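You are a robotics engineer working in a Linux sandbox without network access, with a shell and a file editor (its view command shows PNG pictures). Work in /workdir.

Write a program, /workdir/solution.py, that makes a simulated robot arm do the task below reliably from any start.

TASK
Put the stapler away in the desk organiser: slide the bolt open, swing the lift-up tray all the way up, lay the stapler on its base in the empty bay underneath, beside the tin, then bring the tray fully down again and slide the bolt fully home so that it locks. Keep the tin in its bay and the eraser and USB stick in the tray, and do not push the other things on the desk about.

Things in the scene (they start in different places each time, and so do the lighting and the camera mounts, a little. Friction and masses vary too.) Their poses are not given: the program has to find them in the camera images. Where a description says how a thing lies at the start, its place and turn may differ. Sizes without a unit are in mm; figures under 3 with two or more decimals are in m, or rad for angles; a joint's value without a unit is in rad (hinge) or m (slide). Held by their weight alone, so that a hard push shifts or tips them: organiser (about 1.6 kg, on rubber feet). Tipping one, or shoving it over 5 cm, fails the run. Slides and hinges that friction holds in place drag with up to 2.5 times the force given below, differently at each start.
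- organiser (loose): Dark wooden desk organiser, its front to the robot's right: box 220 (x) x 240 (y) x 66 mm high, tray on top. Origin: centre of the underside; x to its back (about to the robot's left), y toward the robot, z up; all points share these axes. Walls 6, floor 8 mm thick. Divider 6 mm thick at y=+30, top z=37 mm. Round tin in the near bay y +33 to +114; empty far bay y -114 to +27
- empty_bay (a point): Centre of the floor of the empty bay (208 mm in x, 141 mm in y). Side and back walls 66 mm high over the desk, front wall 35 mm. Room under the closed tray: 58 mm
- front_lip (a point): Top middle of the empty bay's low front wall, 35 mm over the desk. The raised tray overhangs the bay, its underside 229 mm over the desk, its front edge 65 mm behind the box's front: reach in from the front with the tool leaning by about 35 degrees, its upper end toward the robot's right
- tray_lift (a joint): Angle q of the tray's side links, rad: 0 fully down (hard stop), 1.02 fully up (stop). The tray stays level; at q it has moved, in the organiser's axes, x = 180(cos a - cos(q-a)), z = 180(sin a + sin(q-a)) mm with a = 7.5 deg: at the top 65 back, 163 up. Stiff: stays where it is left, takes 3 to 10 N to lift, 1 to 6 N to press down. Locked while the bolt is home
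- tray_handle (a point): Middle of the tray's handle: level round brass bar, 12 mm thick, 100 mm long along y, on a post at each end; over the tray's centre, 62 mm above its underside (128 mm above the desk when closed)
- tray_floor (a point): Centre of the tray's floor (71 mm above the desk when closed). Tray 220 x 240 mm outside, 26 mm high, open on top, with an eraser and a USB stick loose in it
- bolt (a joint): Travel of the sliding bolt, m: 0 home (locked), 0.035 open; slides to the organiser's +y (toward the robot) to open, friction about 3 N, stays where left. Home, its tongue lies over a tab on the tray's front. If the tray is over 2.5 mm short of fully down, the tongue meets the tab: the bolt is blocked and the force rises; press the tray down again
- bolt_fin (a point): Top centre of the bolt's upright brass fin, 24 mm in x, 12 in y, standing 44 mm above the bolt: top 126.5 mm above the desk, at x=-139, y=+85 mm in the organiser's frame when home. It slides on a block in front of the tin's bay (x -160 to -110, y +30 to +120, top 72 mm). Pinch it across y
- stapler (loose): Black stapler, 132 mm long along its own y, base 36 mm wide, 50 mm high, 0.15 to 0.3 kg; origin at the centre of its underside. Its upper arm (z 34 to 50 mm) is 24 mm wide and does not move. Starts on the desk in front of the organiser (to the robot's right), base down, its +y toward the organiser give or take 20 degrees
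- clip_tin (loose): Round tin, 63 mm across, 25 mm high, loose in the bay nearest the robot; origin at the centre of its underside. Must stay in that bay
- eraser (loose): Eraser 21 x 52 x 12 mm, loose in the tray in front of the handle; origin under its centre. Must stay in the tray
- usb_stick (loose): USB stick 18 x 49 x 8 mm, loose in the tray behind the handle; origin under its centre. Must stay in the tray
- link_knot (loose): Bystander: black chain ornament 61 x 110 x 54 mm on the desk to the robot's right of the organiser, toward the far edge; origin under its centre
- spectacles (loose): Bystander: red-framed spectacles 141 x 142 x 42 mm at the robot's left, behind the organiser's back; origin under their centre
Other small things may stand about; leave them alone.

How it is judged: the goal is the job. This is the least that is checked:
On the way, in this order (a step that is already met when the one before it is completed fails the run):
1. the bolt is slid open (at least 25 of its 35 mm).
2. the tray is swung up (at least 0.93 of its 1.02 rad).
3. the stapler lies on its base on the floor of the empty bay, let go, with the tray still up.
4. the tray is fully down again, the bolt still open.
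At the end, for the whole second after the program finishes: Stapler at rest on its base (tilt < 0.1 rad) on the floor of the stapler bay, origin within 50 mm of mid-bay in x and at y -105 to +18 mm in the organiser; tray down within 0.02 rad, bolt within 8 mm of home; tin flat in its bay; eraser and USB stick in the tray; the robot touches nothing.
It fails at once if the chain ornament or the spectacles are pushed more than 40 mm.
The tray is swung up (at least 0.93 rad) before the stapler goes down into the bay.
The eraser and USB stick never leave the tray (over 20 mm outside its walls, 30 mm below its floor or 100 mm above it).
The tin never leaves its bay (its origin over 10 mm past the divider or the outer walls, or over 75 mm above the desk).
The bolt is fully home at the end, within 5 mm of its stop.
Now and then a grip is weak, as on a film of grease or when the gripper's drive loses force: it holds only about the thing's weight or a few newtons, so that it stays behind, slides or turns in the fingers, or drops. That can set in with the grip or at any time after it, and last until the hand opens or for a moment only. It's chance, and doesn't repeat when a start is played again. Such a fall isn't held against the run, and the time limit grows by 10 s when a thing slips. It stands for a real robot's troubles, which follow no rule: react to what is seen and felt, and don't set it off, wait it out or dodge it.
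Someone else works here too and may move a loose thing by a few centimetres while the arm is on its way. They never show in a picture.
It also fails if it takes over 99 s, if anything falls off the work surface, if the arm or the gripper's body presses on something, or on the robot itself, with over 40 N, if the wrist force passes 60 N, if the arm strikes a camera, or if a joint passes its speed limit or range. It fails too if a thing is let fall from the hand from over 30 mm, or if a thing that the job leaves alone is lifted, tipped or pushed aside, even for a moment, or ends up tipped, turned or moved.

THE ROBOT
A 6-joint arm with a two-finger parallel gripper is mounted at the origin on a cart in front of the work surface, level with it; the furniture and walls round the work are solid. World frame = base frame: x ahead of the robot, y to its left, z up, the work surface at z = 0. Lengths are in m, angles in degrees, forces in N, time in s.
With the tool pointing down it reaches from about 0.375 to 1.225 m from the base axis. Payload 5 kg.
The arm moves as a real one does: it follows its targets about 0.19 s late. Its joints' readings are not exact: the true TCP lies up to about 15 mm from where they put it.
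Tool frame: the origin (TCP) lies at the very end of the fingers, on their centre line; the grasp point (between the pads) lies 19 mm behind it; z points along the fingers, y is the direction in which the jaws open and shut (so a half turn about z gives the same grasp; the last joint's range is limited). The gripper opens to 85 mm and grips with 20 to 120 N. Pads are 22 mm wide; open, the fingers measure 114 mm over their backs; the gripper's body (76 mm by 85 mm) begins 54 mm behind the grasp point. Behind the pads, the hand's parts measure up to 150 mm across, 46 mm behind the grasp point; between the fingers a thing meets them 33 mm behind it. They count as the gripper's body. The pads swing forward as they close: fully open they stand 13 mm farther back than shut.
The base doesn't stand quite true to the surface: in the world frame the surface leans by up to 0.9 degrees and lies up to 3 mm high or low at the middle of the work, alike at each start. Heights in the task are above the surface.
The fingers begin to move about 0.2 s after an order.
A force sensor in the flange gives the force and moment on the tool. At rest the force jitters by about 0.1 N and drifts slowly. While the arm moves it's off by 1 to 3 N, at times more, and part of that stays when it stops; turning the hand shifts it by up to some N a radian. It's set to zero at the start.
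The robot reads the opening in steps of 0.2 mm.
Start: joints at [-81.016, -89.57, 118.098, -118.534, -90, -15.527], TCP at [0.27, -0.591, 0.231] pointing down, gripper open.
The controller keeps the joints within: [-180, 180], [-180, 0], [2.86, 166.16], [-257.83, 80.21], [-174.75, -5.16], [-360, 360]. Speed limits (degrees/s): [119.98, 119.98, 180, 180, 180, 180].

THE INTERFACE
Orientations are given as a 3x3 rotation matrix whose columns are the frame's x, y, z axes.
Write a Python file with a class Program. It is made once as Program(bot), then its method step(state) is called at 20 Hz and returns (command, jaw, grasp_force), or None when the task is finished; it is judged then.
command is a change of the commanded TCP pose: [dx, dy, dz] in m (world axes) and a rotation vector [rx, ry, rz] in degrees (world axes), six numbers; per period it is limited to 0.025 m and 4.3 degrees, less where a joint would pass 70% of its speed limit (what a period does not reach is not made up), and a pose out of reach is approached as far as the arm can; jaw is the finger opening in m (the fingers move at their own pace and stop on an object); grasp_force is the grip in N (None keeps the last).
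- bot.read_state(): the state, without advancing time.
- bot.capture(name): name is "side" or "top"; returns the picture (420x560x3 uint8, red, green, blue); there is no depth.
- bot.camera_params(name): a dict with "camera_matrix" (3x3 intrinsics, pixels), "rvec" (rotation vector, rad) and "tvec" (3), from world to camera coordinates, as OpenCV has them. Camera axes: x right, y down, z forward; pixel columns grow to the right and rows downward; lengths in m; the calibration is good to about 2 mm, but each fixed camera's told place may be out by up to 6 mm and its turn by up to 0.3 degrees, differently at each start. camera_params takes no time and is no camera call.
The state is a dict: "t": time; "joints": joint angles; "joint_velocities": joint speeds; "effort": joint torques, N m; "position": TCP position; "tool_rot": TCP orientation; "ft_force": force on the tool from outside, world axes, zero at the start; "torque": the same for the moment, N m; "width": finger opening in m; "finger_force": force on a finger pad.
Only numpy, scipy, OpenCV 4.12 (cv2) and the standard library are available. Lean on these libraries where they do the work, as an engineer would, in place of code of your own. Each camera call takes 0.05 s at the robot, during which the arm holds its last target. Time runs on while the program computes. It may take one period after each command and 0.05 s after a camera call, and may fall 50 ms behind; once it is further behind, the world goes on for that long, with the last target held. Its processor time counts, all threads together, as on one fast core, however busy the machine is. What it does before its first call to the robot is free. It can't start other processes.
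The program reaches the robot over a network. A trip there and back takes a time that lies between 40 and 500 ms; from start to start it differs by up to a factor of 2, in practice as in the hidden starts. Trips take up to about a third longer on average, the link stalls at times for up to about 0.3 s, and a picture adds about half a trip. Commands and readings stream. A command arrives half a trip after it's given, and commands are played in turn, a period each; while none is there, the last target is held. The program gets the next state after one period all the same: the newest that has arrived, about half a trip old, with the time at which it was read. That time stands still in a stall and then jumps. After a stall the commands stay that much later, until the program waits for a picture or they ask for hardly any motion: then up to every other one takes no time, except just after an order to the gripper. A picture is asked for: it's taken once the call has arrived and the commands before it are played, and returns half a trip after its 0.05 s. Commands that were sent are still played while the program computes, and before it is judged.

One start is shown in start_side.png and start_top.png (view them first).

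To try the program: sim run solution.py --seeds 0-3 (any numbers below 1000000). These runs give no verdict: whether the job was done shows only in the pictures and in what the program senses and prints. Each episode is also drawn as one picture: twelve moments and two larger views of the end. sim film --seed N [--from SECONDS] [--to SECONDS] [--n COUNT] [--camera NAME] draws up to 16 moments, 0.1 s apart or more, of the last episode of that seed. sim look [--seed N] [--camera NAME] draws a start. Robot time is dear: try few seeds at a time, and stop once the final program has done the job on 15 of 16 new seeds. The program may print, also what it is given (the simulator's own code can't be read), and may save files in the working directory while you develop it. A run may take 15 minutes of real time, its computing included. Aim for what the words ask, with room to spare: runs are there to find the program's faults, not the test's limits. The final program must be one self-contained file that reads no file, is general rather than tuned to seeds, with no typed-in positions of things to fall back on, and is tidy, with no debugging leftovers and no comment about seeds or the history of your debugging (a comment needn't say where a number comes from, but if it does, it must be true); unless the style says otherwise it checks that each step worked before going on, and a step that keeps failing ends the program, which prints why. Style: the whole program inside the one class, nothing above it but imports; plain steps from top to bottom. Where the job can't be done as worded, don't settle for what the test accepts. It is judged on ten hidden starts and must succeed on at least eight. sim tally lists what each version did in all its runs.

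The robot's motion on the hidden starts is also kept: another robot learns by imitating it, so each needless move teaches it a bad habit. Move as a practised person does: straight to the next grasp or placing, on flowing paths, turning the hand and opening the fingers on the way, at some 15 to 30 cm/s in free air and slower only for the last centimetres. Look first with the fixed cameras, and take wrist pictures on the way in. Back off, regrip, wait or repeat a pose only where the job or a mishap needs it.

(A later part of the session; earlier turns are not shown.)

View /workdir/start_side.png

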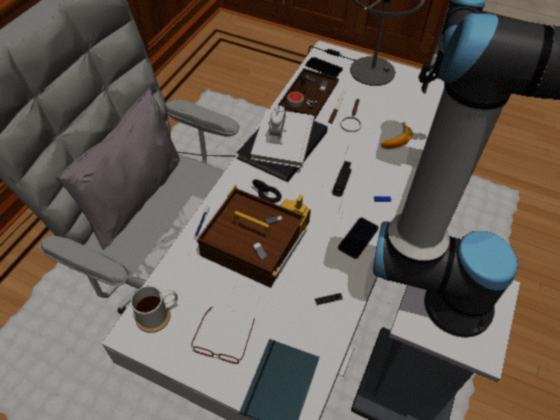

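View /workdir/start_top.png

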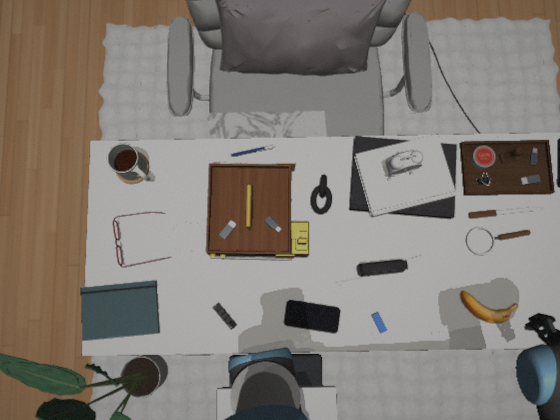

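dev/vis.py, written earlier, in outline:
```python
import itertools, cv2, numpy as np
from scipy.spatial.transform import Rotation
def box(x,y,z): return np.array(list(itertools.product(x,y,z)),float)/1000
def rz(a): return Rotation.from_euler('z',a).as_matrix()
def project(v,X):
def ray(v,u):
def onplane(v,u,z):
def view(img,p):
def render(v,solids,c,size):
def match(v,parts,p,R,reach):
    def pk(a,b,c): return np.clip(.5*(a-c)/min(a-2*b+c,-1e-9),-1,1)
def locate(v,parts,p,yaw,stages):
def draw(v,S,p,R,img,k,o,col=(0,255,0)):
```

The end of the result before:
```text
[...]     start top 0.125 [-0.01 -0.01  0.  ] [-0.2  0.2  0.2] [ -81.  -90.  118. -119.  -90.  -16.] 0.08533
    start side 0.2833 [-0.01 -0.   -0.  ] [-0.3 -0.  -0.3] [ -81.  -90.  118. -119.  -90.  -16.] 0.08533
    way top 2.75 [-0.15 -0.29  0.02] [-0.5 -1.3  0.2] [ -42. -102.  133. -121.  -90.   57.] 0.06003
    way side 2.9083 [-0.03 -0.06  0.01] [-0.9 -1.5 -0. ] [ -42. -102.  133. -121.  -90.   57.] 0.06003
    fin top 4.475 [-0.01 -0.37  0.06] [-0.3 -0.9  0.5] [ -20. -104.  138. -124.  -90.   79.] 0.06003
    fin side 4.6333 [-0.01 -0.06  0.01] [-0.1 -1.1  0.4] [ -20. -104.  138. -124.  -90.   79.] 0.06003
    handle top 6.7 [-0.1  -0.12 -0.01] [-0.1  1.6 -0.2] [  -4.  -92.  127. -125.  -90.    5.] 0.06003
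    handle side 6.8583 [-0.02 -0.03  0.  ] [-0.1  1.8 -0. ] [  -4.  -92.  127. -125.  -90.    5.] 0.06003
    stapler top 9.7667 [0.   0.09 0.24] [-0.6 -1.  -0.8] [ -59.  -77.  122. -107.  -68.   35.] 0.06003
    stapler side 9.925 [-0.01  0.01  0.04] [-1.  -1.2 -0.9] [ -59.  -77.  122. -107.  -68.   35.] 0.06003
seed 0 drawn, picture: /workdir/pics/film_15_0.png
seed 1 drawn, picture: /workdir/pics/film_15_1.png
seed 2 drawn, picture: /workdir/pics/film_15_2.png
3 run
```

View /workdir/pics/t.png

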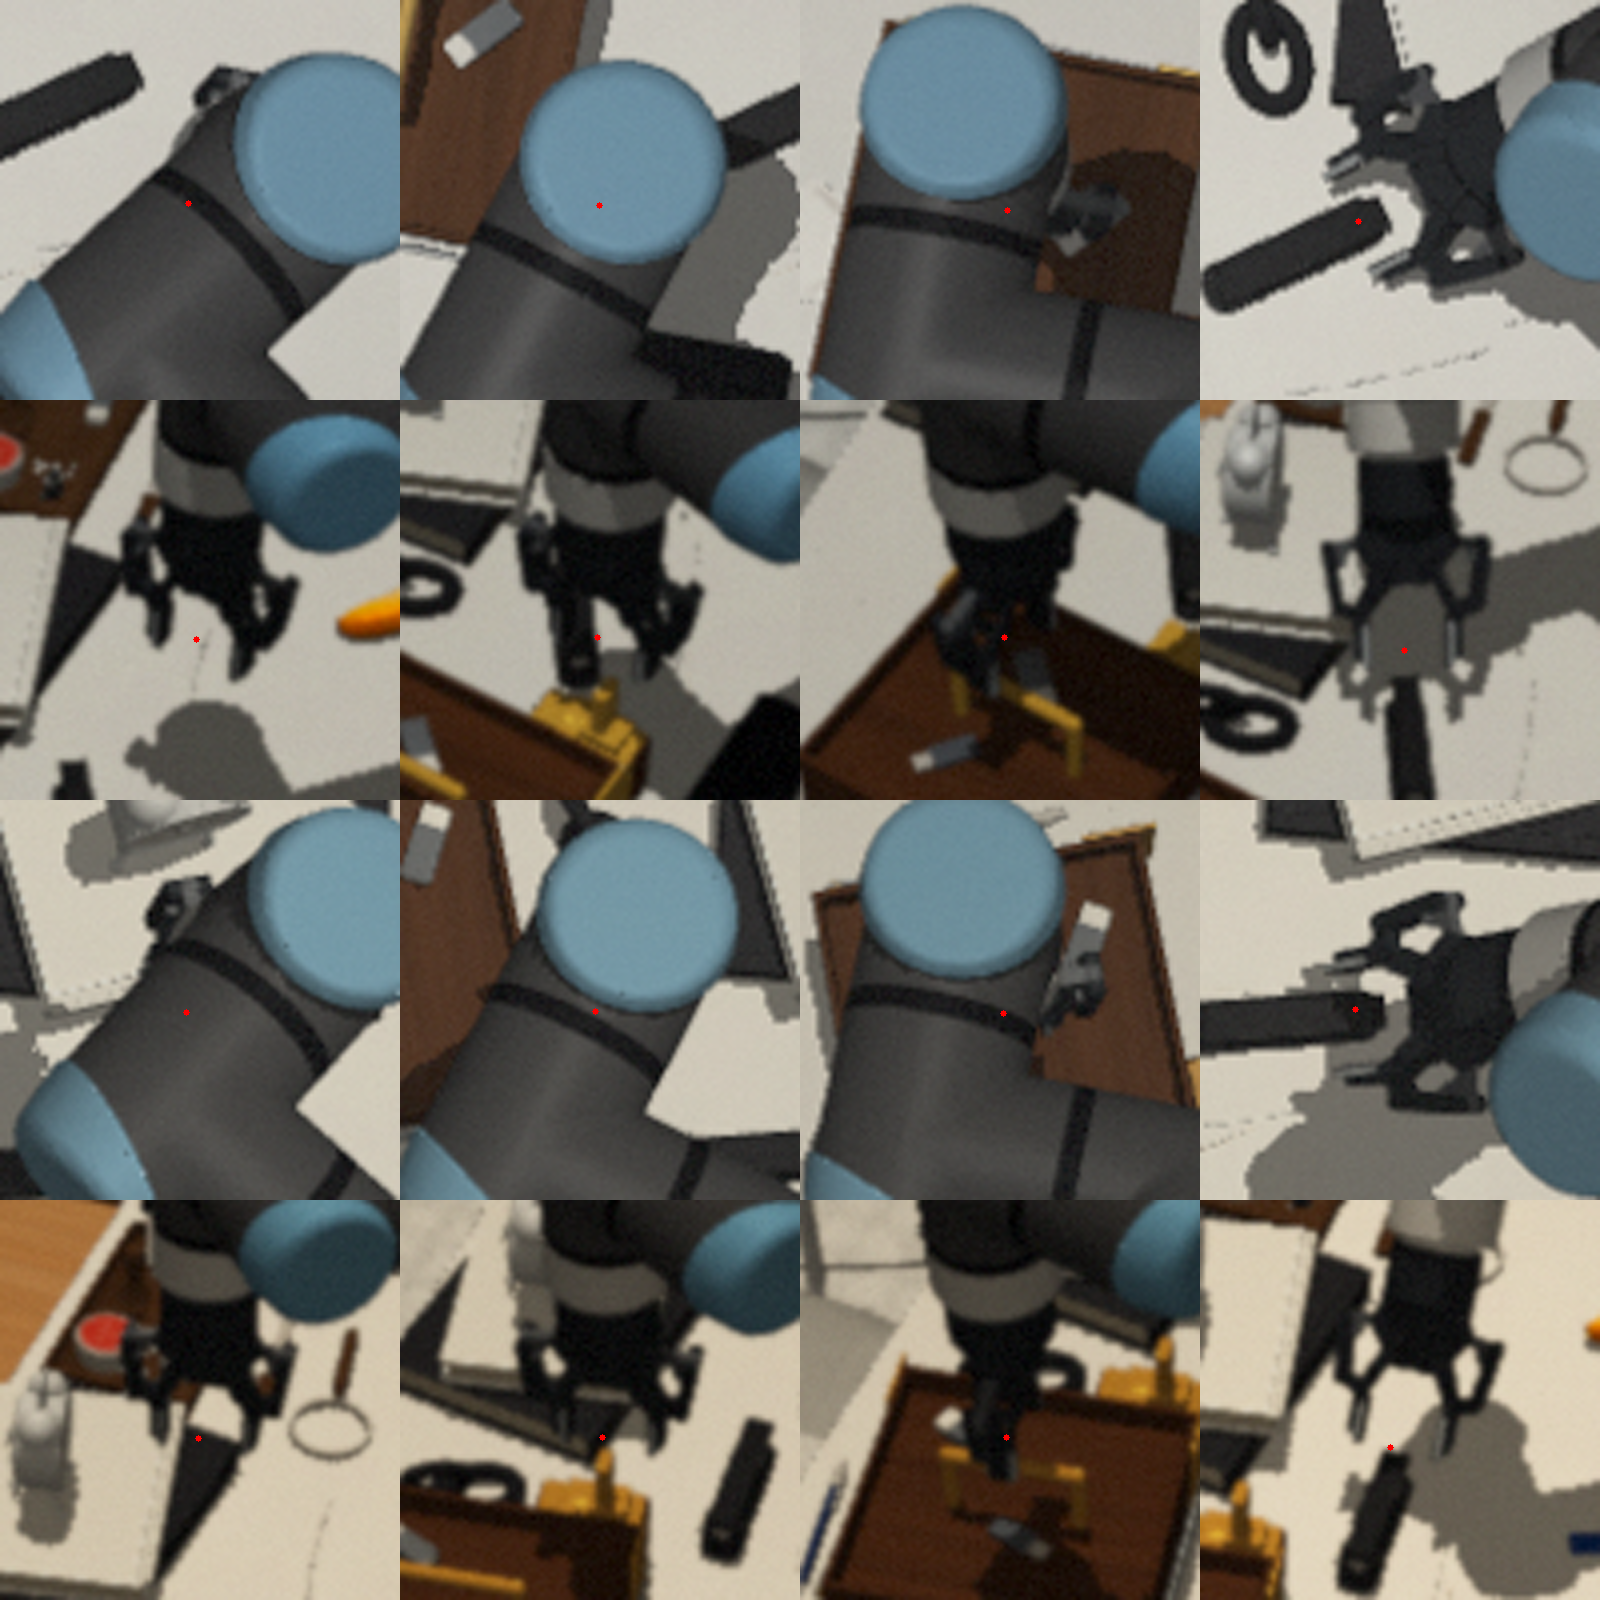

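```bash
cd /workdir; cat > dev/hand.py <<'E'
import sys;sys.path.insert(0,'dev')
from vis import *
import glob,pickle
def prism(h,*yz): return np.array([(x,y,z) for x in(-h,h) for y,z in yz],float)/1000
def drum(r,*zs): return np.array([(r*np.cos(a),r*np.sin(a),z) for a in np.arange(24)*np.pi/12 for z in zs])/1000
FING=[prism(11,(30,-5),(37,-5),(42,-45),(30,-43)),prism(13,(34,-40),(44,-36),(61,-54),(50,-61),(34,-54)),
      prism(12,(50,-56),(61,-54),(68,-108),(57,-108)),prism(10,(30,-114),(30,-102),(66,-98),(66,-110)),prism(18,(33,-48),(42,-52),(18,-104),(9,-100))]
HAND=FING+[f*[1,-1,1] for f in FING]+[drum(37.5,-170,-125),prism(30,(-40,-125),(40,-125),(36,-100),(18,-89),(-18,-89),(-36,-100))]
CAP=[drum(46,-345,-335)]
if __name__=='__main__':
  rows=[]
  for f in sorted(glob.glob('data/h_*'))[:3]:
    sh,log=pickle.load(open(f,'rb'))
    r=[]
    for d in sh[1:]:
      for c in('top','side'):
        v=view(d[c],d[c+'_p']);st=d[c+'_s'];p,R=st['position'],st['tool_rot']
        N=v['N'];v['blue']=np.clip((N[...,2]-N[...,0]-.03)/.15,0,1)
        out=[]
        for name,M,feat,z in(('hand',HAND,'black',0),('cap',CAP,'blue',0)):
            s,u=match(v,[(feat,M)],p,R,12); out.append((s,u-project(v,p)))
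        print(d['tag'],c,[(round(float(s),2),u.round(1).tolist()) for s,u in out])
        if d['tag']=='stapler' or d['tag']=='fin':
            im,o=crop(v,p-R[:,2]*.17,80 if 1 else 50,5)
            draw(v,HAND,p,R,im,5,o-out[0][1]);draw(v,CAP,p,R,im,5,o-out[1][1],(0,0,255));r.append(im)
    rows.append(r)
  r=rows[1];cv2.imwrite('pics/t.png',np.vstack([np.hstack(r[:2]),np.hstack(r[2:])]))
E
python3 dev/hand.py
```

View /workdir/pics/t.png

```text
way top [(0.13, [-1.6, 0.8]), (0.53, [-5.5, -0.2])]
way side [(0.4, [0.8, 4.4]), (0.54, [-0.3, 10.6])]
fin top [(0.08, [-11.4, -12.0]), (0.65, [-1.5, -0.1])]
fin side [(0.28, [1.6, 3.7]), (0.54, [0.6, 10.0])]
handle top [(0.15, [-2.5, 0.7]), (0.58, [0.7, 1.9])]
handle side [(0.34, [1.4, 4.9]), (0.48, [1.5, 10.2])]
stapler top [(0.27, [-2.4, 1.1]), (0.53, [-7.0, 2.8])]
stapler side [(0.36, [0.9, 6.8]), (0.44, [-0.9, 6.1])]
way top [(0.14, [-5.0, 4.8]), (0.45, [-10.0, 6.7])]
way side [(0.41, [1.2, 1.6]), (0.55, [1.0, 6.7])]
fin top [(0.1, [0.2, 9.7]), (0.51, [-3.6, 3.1])]
fin side [(0.24, [1.6, 1.2]), (0.49, [2.7, 6.3])]
handle top [(0.13, [-3.9, 3.6]), (0.53, [-2.8, 7.9])]
handle side [(0.27, [1.7, 1.2]), (0.56, [2.3, 6.9])]
stapler top [(0.33, [-4.8, 3.1]), (0.46, [-11.9, 4.8])]
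stapler side [(0.46, [0.9, 2.7]), (0.55, [-0.7, 2.0])]
way top [(0.09, [6.2, 6.4]), (0.52, [-4.1, 0.7])]
way side [(0.28, [-3.5, 3.7]), (0.55, [-4.8, 9.3])]
fin top [(0.13, [5.3, -8.8]), (0.59, [-0.4, 0.6])]
fin side [(0.24, [-2.6, 2.3]), (0.55, [-3.5, 9.0])]
handle top [(0.18, [11.0, 11.6]), (0.54, [1.3, 2.0])]
handle side [(0.36, [-3.4, 3.1]), (0.5, [-2.7, 9.3])]
stapler top [(0.38, [-2.2, -0.6]), (0.5, [-9.0, -0.1])]
stapler side [(0.37, [-3.8, 5.6]), (0.56, [-6.1, 5.1])]
```

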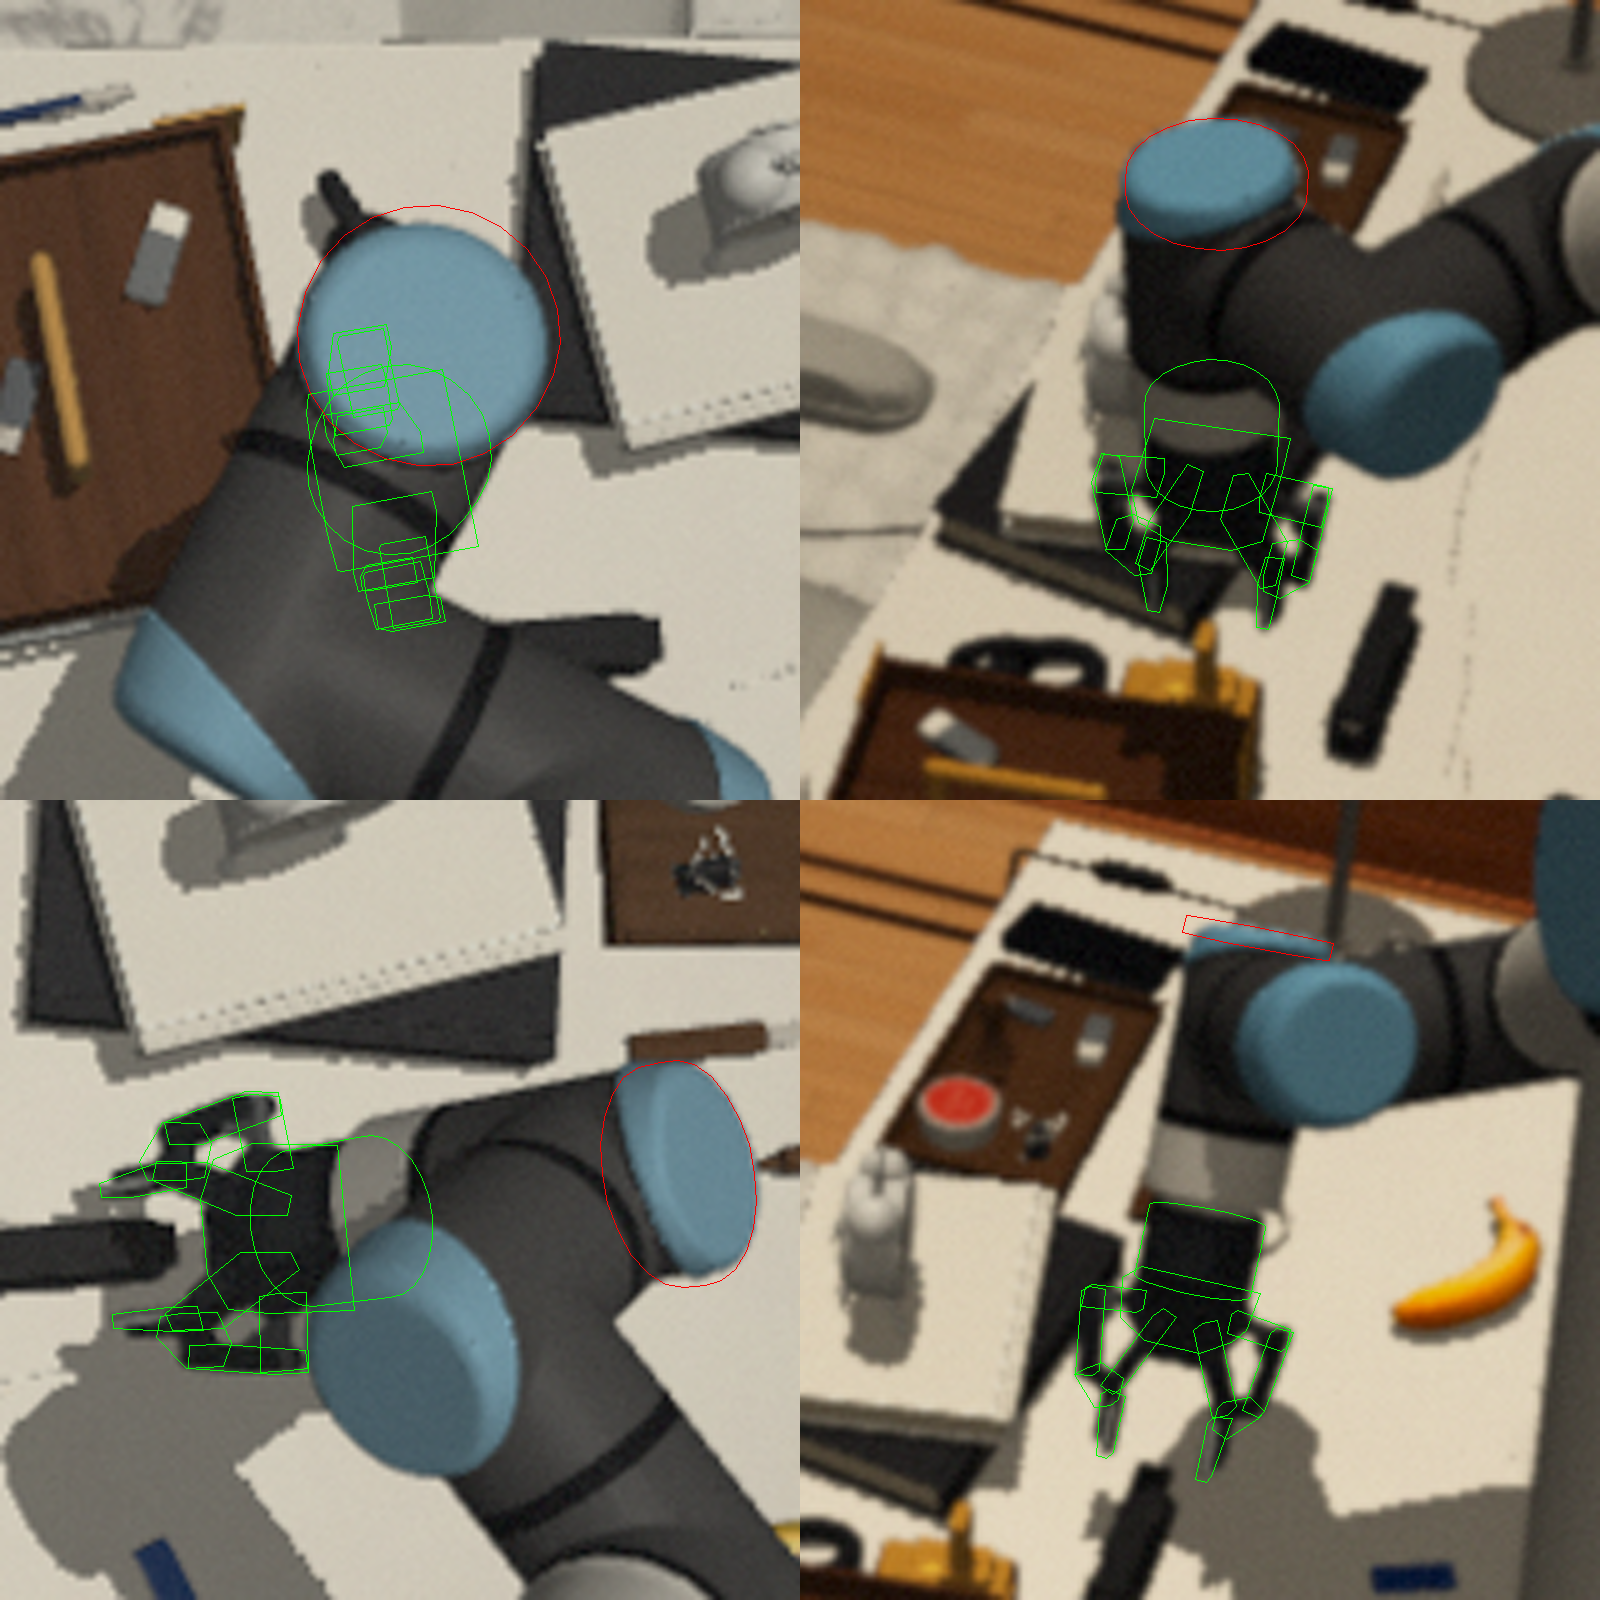

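```bash
cd /workdir; cat > dev/fitmodels.py <<'E'
import sys;sys.path.insert(0,'dev')
from hand import *
from scipy.optimize import minimize
cv2.setNumThreads(1)
def ncc(v,feat,S,p,R,reach=4):
    S=[s@R.T+p for s in S]
    u=project(v,np.vstack(S)); c=np.floor(u.min(0)).astype(int)-5; size=np.ceil(u.max(0)).astype(int)+6-c
    m=render(v,S,c,size); T=m-cv2.GaussianBlur(m,(0,0),1.5); ws=size+2*reach
    W=cv2.getRectSubPix(v[feat],tuple(ws),tuple(c-reach+(ws-1)/2))
    tot=cv2.matchTemplate(W,T,cv2.TM_CCORR)/np.sqrt((T*T).sum())
    j,i=np.unravel_index(tot[1:-1,1:-1].argmax(),(2*reach-1,)*2); j+=1;i+=1
    def pk(a,b,c): return np.clip(.5*(a-c)/min(a-2*b+c,-1e-9),-1,1)
    dx,dy=pk(*tot[j,i-1:i+2]),pk(*tot[j-1:j+2,i])
    return tot[j,i]+.25*dx*(tot[j,i+1]-tot[j,i-1])+.25*dy*(tot[j+1,i]-tot[j-1,i]),np.array([i-reach+dx,j-reach+dy])
def descend(f,x,steps=(3,2,1,1,.5)):
    x=np.array(x,float);best=f(x)
    for st in steps:
        for i in range(len(x)):
            for sg in(1,-1):
                imp=False
                while True:
                    y=x.copy();y[i]+=sg*st;s=f(y)
                    if s>best: x,best,imp=y,s,True
                    else: break
                if imp: break
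        print(round(best,3),x.tolist(),flush=True)
    return x
def stap(x):
    wb,hb,L,ch,ch2,wa,y0,z0,z0b,ym,zm,y1,z1,y2,z2,zb=x
    base=np.array([(s*a,b,z) for s in(1,-1) for z in(0,hb) for a,b in((wb-ch,L),(wb,L-2*ch),(wb,-L+2*ch2),(wb-ch2,-L))])/1000
    return [base,prism(wa,(y0,z0),(y0,z0b),(ym,zm),(y1,z1),(y2,z2),(y2,5),(zb,5))]
def cap(x):
    cx,cy,cz,r1,r2,h,tx,ty=x
    d=np.vstack([drum(r1,0),drum(r2,h)])
    return [d@Rotation.from_rotvec([tx,ty,0],degrees=True).as_matrix().T+np.array([cx,cy,cz])/1000]
if __name__=='__main__':
  if sys.argv[1]=='stap':
    obs=[]
    for f in sorted(glob.glob('data/p_*')):
        d=pickle.load(open(f,'rb'));T,S=[view(d[c],d[c+'_p']) for c in('top','side')]
        p,y,s=locate(T,[('wood',BODY+BLOCK)],np.array([.6,.08,0]),np.pi/2,[(70,24,7)])
        p,y,s=locate(T,ORG,p,y,[(6,4,5),(3,1,3)]);p2,y2,s2=locate(S,ORG,p,y,[(10,2,3),(3,1,3)])
        q,a,s3=locate(T,[('black',STAP)],np.array([.55,-.2,0]),0,[(70,48,13),(5,6,5),(3,2,3)])
        obs.append([T,S,q,q+p2-p,a])
    x=[17,10,64,4,3,12,-64,46,34,0,46,45,38,58,20,0]
    for it in range(2):
        x=descend(lambda x:np.mean([ncc(o[0],'black',stap(x),o[2],rz(o[4]))[0]+ncc(o[1],'black',stap(x),o[3],rz(o[4]),6)[0] for o in obs]),x,(3,1.5,1))
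        B=[]
        for o in obs:
            q,a,s=locate(o[0],[('black',stap(x))],o[2],o[4],[(4,2,5)]);q2,a2,s2=locate(o[1],[('black',stap(x))],o[3],a,[(6,4,5)])
            print(round(s,2),round(s2,2),((q2-q-o[3]+o[2])*1e3).round(1),np.degrees(a2-a).round(1));o[4]=a
            for v,qq,aa in((o[0],q,a),(o[1],q2,a2)):
                im,oo=crop(v,qq+[0,0,.02],32,6);draw(v,stap(x),qq,rz(aa),im,6,oo); B.append(im)
    cv2.imwrite('pics/s.png',np.vstack([np.hstack(B[i:i+4]) for i in (0,8,16)]))
  else:
    obs=[]
    for f in sorted(glob.glob('data/h_*')):
        for d in pickle.load(open(f,'rb'))[0][1:]:
            for c in('top','side'):
                v=view(d[c],d[c+'_p']);st=d[c+'_s'];N=v['N'];v['blue']=np.clip((N[...,2]-N[...,0]-.02)/.12,0,1)
                p,R=st['position'],st['tool_rot'];hs=match(v,[('black',HAND)],p,R,12)[1]-project(v,p)
                obs.append((v,p,R@rz(-np.radians(st['joints'][5])),d['tag'],c,hs))
    x=descend(lambda x:np.mean([ncc(v,'blue',cap(x),p,R,14)[0] for v,p,R,*_ in obs]),[0,0,-330,38,44,12,0,0],(3,2,1,1,.5))
    B=[]
    for v,p,R,t,c,hs in obs:
        s,u=ncc(v,'blue',cap(x),p,R,14);print(t,c,round(s,2),u.round(1),hs.round(1))
        im,oo=crop(v,p-R[:,2]*.32,48,4);draw(v,cap(x),p,R,im,4,oo-u); B.append(im)
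    cv2.imwrite('pics/t.png',np.vstack([np.hstack(B[i:i+4]) for i in (0,4,12)]))
E
(python3 dev/fitmodels.py stap > data/stap.txt &  python3 dev/fitmodels.py cap > data/cap.txt; wait); cat data/stap.txt data/cap.txt
```

View /workdir/pics/t.png

View /workdir/pics/s.png

```text
14.853 [17.0, 4.0, 61.0, 4.0, 3.0, 9.0, -64.0, 37.0, -5.0, 3.0, 43.0, 57.0, 41.0, 64.0, 23.0, 0.0]
14.994 [17.0, 7.0, 62.5, 5.5, 3.0, 10.5, -64.0, 38.5, -6.5, 1.5, 43.0, 58.5, 41.0, 64.0, 11.0, 0.0]
15.025 [17.0, 7.0, 62.5, 5.5, 3.0, 10.5, -64.0, 35.5, -6.5, 1.5, 43.0, 58.5, 40.0, 64.0, 10.0, 0.0]
0.93 0.78 [4.9 2.  0. ] -0.2
0.9 0.79 [ 0.5 -0.4  0. ] 0.3
0.94 0.64 [ 2.1 -1.3  0. ] 0.6
0.84 0.8 [5.6 2.4 0. ] 0.9
0.79 0.69 [ 4.2 -2.7  0. ] 1.8
0.86 0.72 [3.7 1.3 0. ] 0.4
0.89 0.78 [ 0.5 -0.1  0. ] -0.0
0.85 0.55 [1.  0.4 0. ] 0.5
0.76 0.68 [ 1.8 -3.4  0. ] 0.5
0.83 0.73 [5.5 3.9 0. ] 0.2
0.78 0.48 [3.8 0.9 0. ] 0.5
0.78 0.59 [ 2.6 -2.6  0. ] 1.3
15.094 [17.0, 7.0, 62.5, 5.5, 3.0, 10.5, -64.0, 35.5, -6.5, 4.5, 43.0, 55.5, 37.0, 64.0, 4.0, 0.0]
15.177 [17.0, 7.0, 62.5, 4.0, 3.0, 10.5, -64.0, 35.5, -8.0, 6.0, 41.5, 58.5, 35.5, 65.5, 5.5, 0.0]
15.209 [17.0, 7.0, 62.5, 4.0, 3.0, 10.5, -64.0, 34.5, -8.0, 6.0, 41.5, 58.5, 36.5, 65.5, 5.5, 0.0]
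0.92 0.76 [4.4 2.1 0. ] -0.1
0.9 0.79 [ 0.7 -0.2  0. ] 0.4
0.94 0.65 [ 2.9 -1.1  0. ] 0.3
0.86 0.81 [6.2 2.8 0. ] 0.6
0.79 0.66 [ 4.  -1.5  0. ] 0.9
0.85 0.71 [3.9 1.4 0. ] 0.4
0.89 0.78 [0.6 0.1 0. ] 0.1
0.88 0.55 [ 1.1 -0.1  0. ] 0.4
0.78 0.68 [ 2.4 -3.6  0. ] 0.8
0.85 0.73 [5.3 4.4 0. ] 0.5
0.8 0.47 [4.6 1.  0. ] 0.7
0.78 0.57 [3.8 0.2 0. ] 1.0
8.079 [-3.0, 6.0, -357.0, 23.0, 44.0, 12.0, -3.0, 0.0]
8.136 [-1.0, 6.0, -361.0, 25.0, 44.0, 12.0, -3.0, 0.0]
8.138 [-1.0, 6.0, -361.0, 24.0, 44.0, 12.0, -3.0, 0.0]
8.138 [-1.0, 6.0, -361.0, 24.0, 44.0, 12.0, -3.0, 0.0]
8.146 [-1.0, 6.0, -360.5, 24.0, 44.0, 12.0, -3.0, 0.0]
way top 10.59 [-7.4 -4.2] [-1.6  0.8]
way side 7.47 [-3.4 11.9] [0.8 4.4]
fin top 11.19 [-4.6 -3. ] [-11.4 -12. ]
fin side 7.33 [-2.1 11.9] [1.6 3.7]
handle top 10.79 [-2.9 -0.1] [-2.5  0.7]
handle side 6.48 [-0.4 12.7] [1.4 4.9]
stapler top 7.68 [-10.  -0.] [-2.4  1.1]
stapler side 4.49 [-2.7 11. ] [0.9 6.8]
way top 9.72 [-12.5   3. ] [-5.   4.8]
way side 7.56 [-2.  8.] [1.2 1.6]
fin top 10.71 [-8.2  3.4] [0.2 9.7]
fin side 6.9 [-0.6  8.2] [1.6 1.2]
handle top 10.13 [-6.1  5.6] [-3.9  3.6]
handle side 7.61 [-0.1  9. ] [1.7 1.2]
stapler top 7.51 [-14.    1.2] [-4.8  3.1]
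stapler side 4.43 [-3.7  6.3] [0.9 2.7]
way top 10.59 [-6.4 -3.3] [6.2 6.4]
way side 7.12 [-7.2 10.9] [-3.5  3.7]
fin top 10.92 [-3.9 -1.9] [ 5.3 -8.8]
fin side 7.34 [-6.  11.1] [-2.6  2.3]
handle top 9.74 [-2.8  0.5] [11.  11.6]
handle side 6.81 [-4.6 12. ] [-3.4  3.1]
stapler top 7.8 [-10.7  -4.2] [-2.2 -0.6]
stapler side 4.6 [-9.6  8.9] [-3.8  5.6]
```

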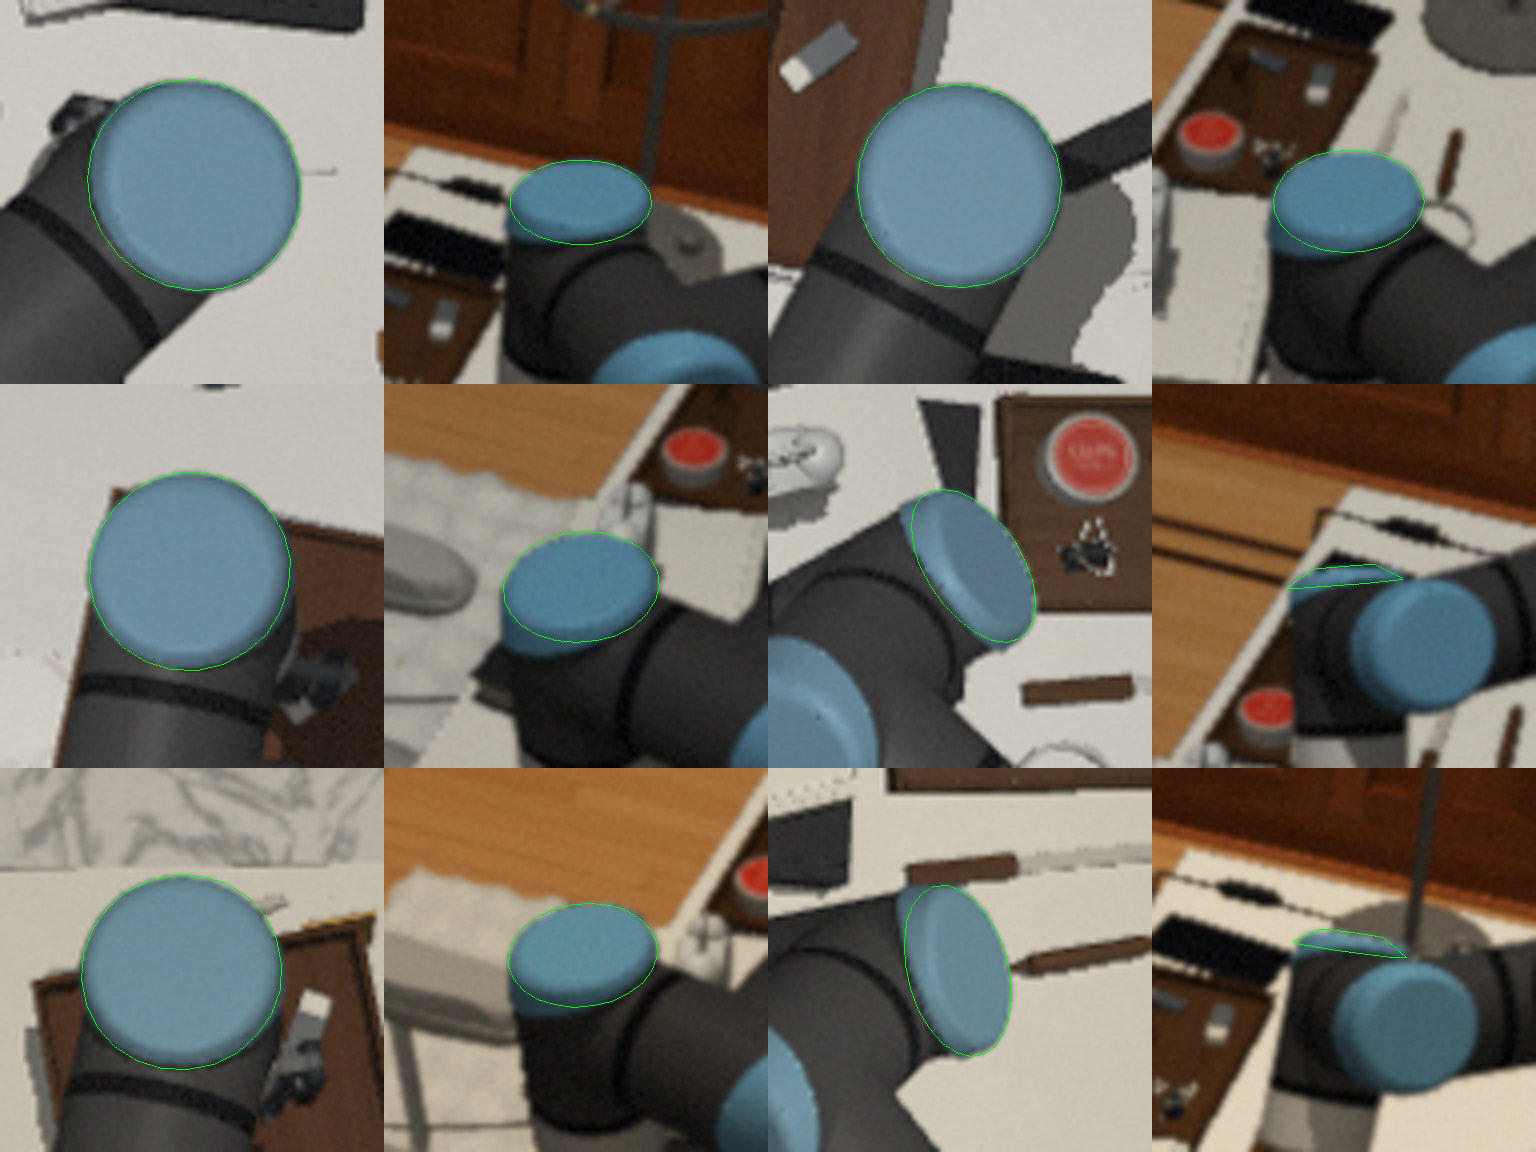

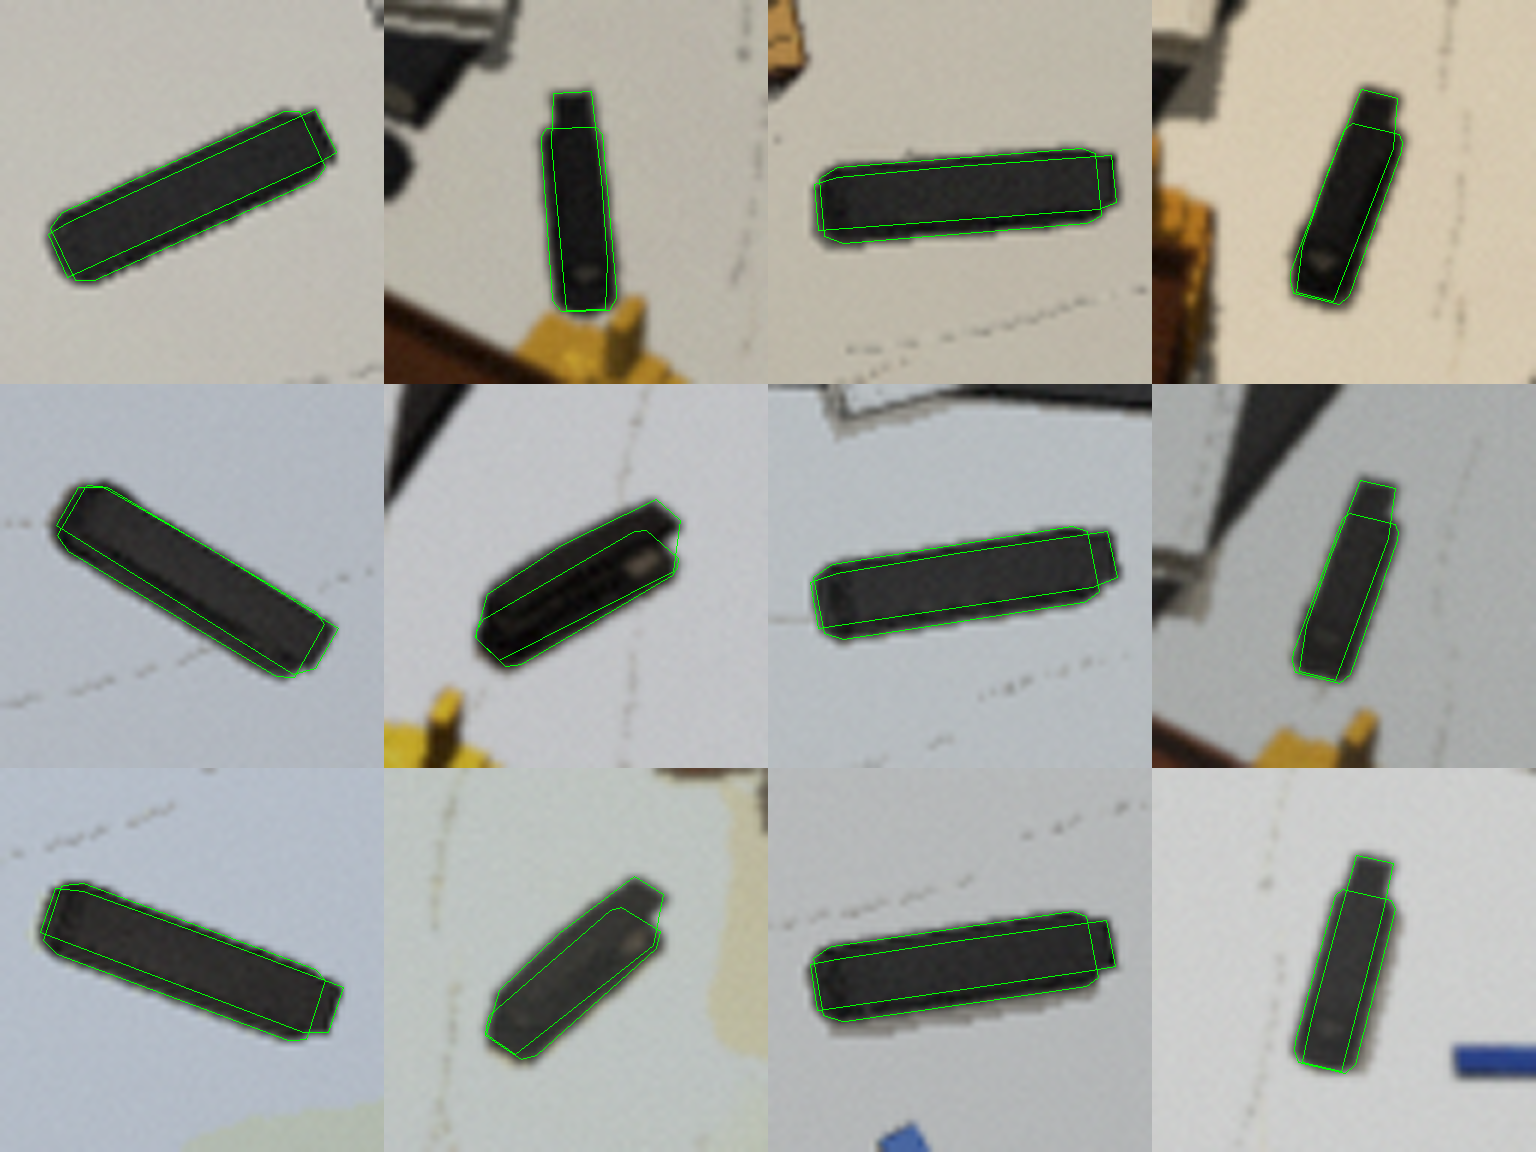

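```bash
cd /workdir; cat > dev/fit2.py <<'E'
import sys;sys.path.insert(0,'dev')
from fitmodels import *
def cap(x):
    cz,r1,r2,h,h2,tx,cy=x
    sk=drum(r2,0);sk[:,2]=(h2)/1000+sk[:,1]*tx/44
    return [np.vstack([drum(r1,0)+[0,cy/1000,0],drum(r2,h),sk])+[0,0,cz/1000]]
if sys.argv[1]=='cap':
    obs=[]
    for f in sorted(glob.glob('data/h_*')):
        for d in pickle.load(open(f,'rb'))[0][1:]:
            for c in('top','side'):
                v=view(d[c],d[c+'_p']);st=d[c+'_s'];N=v['N'];v['blue']=np.clip((N[...,2]-N[...,0]-.02)/.12,0,1)
                p,R=st['position'],st['tool_rot'];hs=match(v,[('black',HAND)],p,R,12)[1]-project(v,p)
                k=(v['R']@(p-R[:,2]*.07)+v['t'])[2]/(v['R']@(p-R[:,2]*.33)+v['t'])[2]
                obs.append((v,p,R@rz(-np.radians(st['joints'][5])),d['tag'],c,hs*(1+k)/2))
    def f(x):
        s=0
        for v,p,R,t,c,hs in obs:
            a,u=ncc(v,'blue',cap(x),p,R,14); s+=a
            if c=='side' or t=='stapler': s-=.05*((u-hs)**2).sum()
        return s/len(obs)
    x=descend(f,[-335,36,44,8,15,5,0],(3,2,1,1,.5))
    B=[]
    for v,p,R,t,c,hs in obs:
        s,u=ncc(v,'blue',cap(x),p,R,14);print(t,c,round(s,2),u.round(1),hs.round(1))
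        im,oo=crop(v,p-R[:,2]*.32,48,4);draw(v,cap(x),p,R,im,4,oo-u); B.append(im)
    cv2.imwrite('pics/t.png',np.vstack([np.hstack(B[i:i+4]) for i in (0,4,12)]))
else:
    BAR2=[box((-5.5,5.5),(-53,53),(124,132))]
    out=[]
    for f in sorted(glob.glob('data/p_*')):
        d=pickle.load(open(f,'rb'));T,S=[view(d[c],d[c+'_p']) for c in('top','side')]
        p,y,s=locate(T,[('wood',BODY+BLOCK)],np.array([.6,.08,0]),np.pi/2,[(70,24,7)])
        p,y,s=locate(T,ORG,p,y,[(6,4,5),(3,1,3)]);p2,y2,s2=locate(S,ORG,p,y,[(10,2,3),(3,1,3)])
        r=[]
        for v,pp in((T,p),(S,p2)):
            for parts in([('brass',BAR2)],[('dark',BODY+BLOCK+FIN)],[('wood',BODY+BLOCK+FIN)],[('brass',[box((-160,-110),(30,120),(64,72))]+FIN)]):
                s,u=match(v,parts,pp,rz(y),4); r+=list(((onplane(v,u,0)-pp)@rz(y))[:2]*1e3)
        out.append(r)
    np.set_printoptions(linewidth=200,suppress=True,precision=1);print(np.array(out));print(np.mean(out,0));print(np.std(out,0))
    im,o=crop(S,p2+[0,0,.05],70,10); im2=im.copy();draw(S,BODY+BLOCK+FIN+BAR,p2,rz(y),im,10,o);cv2.imwrite('pics/s.png',im)
E
(python3 dev/fit2.py org > data/stap.txt &  python3 dev/fit2.py cap > data/cap.txt; wait); cat data/stap.txt data/cap.txt
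```

View /workdir/pics/s.png

```text
[[ 1.1 -2.4 -0.4  0.   0.9 -0.  -1.4 -2.8  0.4 -2.5 -1.  -0.1  0.9 -3.   5.4 -0.8]
 [-0.9 -2.4  0.3 -0.  -0.4 -0.1  3.   2.2 -1.5 -0.3  1.  -0.1 -1.1 -2.1  2.2 -0. ]
 [ 0.8  0.6 -0.2  0.   0.4  0.   2.3  3.  -0.8 -0.7 -0.1  0.3 -1.1 -2.1  2.8  0.5]
 [ 1.4  3.6 -0.3  0.   1.9  0.1  5.   4.3  0.5 -2.  -1.  -0.1  0.8 -2.5  5.5 -2.8]
 [-0.4  0.3  0.3 -0.1  1.4 -0.8  1.9  1.7 -2.2 -4.2  1.8  0.4 17.9 -3.5  2.7 -1.1]
 [ 0.2 -0.5 -0.1 -0.   0.4 -0.6  2.6  2.1 -1.1 -0.1  0.5  0.1  1.4 -2.4  4.4 -4.5]
 [ 0.4 -0.8 -0.2  0.   0.3 -1.   1.5  2.5 -0.2 -0.5  0.2  0.1 -0.5 -2.8  3.4  0.5]
 [ 0.2  0.3 -0.2 -0.   0.3 -0.7  1.9  3.  -2.6 -3.7  1.3  0.2 -0.3 -1.7  2.8  1.2]
 [ 0.5  1.9 -0.3 -0.1 -0.  -2.1  2.1  2.6 -1.4  1.   0.5  0.   0.3 -0.5  1.4  2.2]
 [ 0.3 -0.1 -0.2  0.   0.2 -0.5  2.2  1.9 -0.2 -1.1  0.6  0.9  3.3 -3.1  4.3 -2.1]
 [-0.8  1.2  0.3 -0.1  0.2  0.2  1.8  3.  -2.2 -2.5  1.5  0.2 -1.2 -2.   2.2  0.4]
 [ 1.5 -3.4 -0.4  0.   1.2 -0.4  4.7  3.1  1.  -0.6 -0.3  0.   0.2 -1.3  4.3  2.9]]
[ 0.4 -0.1 -0.1 -0.   0.6 -0.5  2.3  2.2 -0.9 -1.4  0.4  0.2  1.7 -2.2  3.4 -0.3]
[0.8 1.9 0.3 0.1 0.6 0.6 1.5 1.6 1.1 1.5 0.9 0.3 5.  0.8 1.3 2. ]
7.461 [-341.0, 30.0, 44.0, 8.0, 9.0, 5.0, 9.0]
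7.521 [-345.0, 30.0, 44.0, 8.0, 9.0, 3.0, 9.0]
7.849 [-345.0, 30.0, 45.0, 9.0, 9.0, -4.0, 3.0]
8.034 [-340.0, 31.0, 45.0, 9.0, 9.0, -4.0, 1.0]
8.054 [-340.0, 32.0, 45.0, 9.0, 9.5, -3.5, 1.5]
way top 10.23 [-2.1 -1.6] [-1.9  0.9]
way side 7.42 [-0.3  5.7] [0.8 4.7]
fin top 11.53 [-0.8 -1.3] [-13.1 -13.7]
fin side 7.22 [0.4 5.4] [1.7 4.1]
handle top 11.15 [-0.  -0.8] [-2.9  0.8]
handle side 6.7 [1.  5.8] [1.6 5.3]
stapler top 7.43 [-1.8 -0.5] [-2.6  1.2]
stapler side 4.27 [0.8 4.2] [0.9 6.9]
way top 9.34 [-6.4  3.7] [-5.7  5.5]
way side 7.34 [0.6 1.9] [1.3 1.7]
fin top 10.95 [-4.   3.6] [ 0.2 11.1]
fin side 6.43 [1.6 1.8] [1.8 1.3]
handle top 10.64 [-2.9  4.3] [-4.5  4.1]
handle side 7.25 [1.1 2.3] [1.8 1.3]
stapler top 7.37 [-5.6  2.7] [-5.3  3.4]
stapler side 4.76 [0.7 0.4] [0.9 2.8]
way top 10.55 [-1.8 -1.6] [7.1 7.3]
way side 7.34 [-4.4  4.6] [-3.8  4. ]
fin top 11.22 [-0.8 -1.1] [  6.1 -10. ]
fin side 7.44 [-3.9  4.5] [-2.8  2.5]
handle top 9.59 [-0.6 -0.8] [12.5 13.1]
handle side 7.17 [-3.4  4.8] [-3.7  3.3]
stapler top 7.05 [-2.7 -1.1] [-2.4 -0.7]
stapler side 4.78 [-3.4  4. ] [-3.9  5.7]
```

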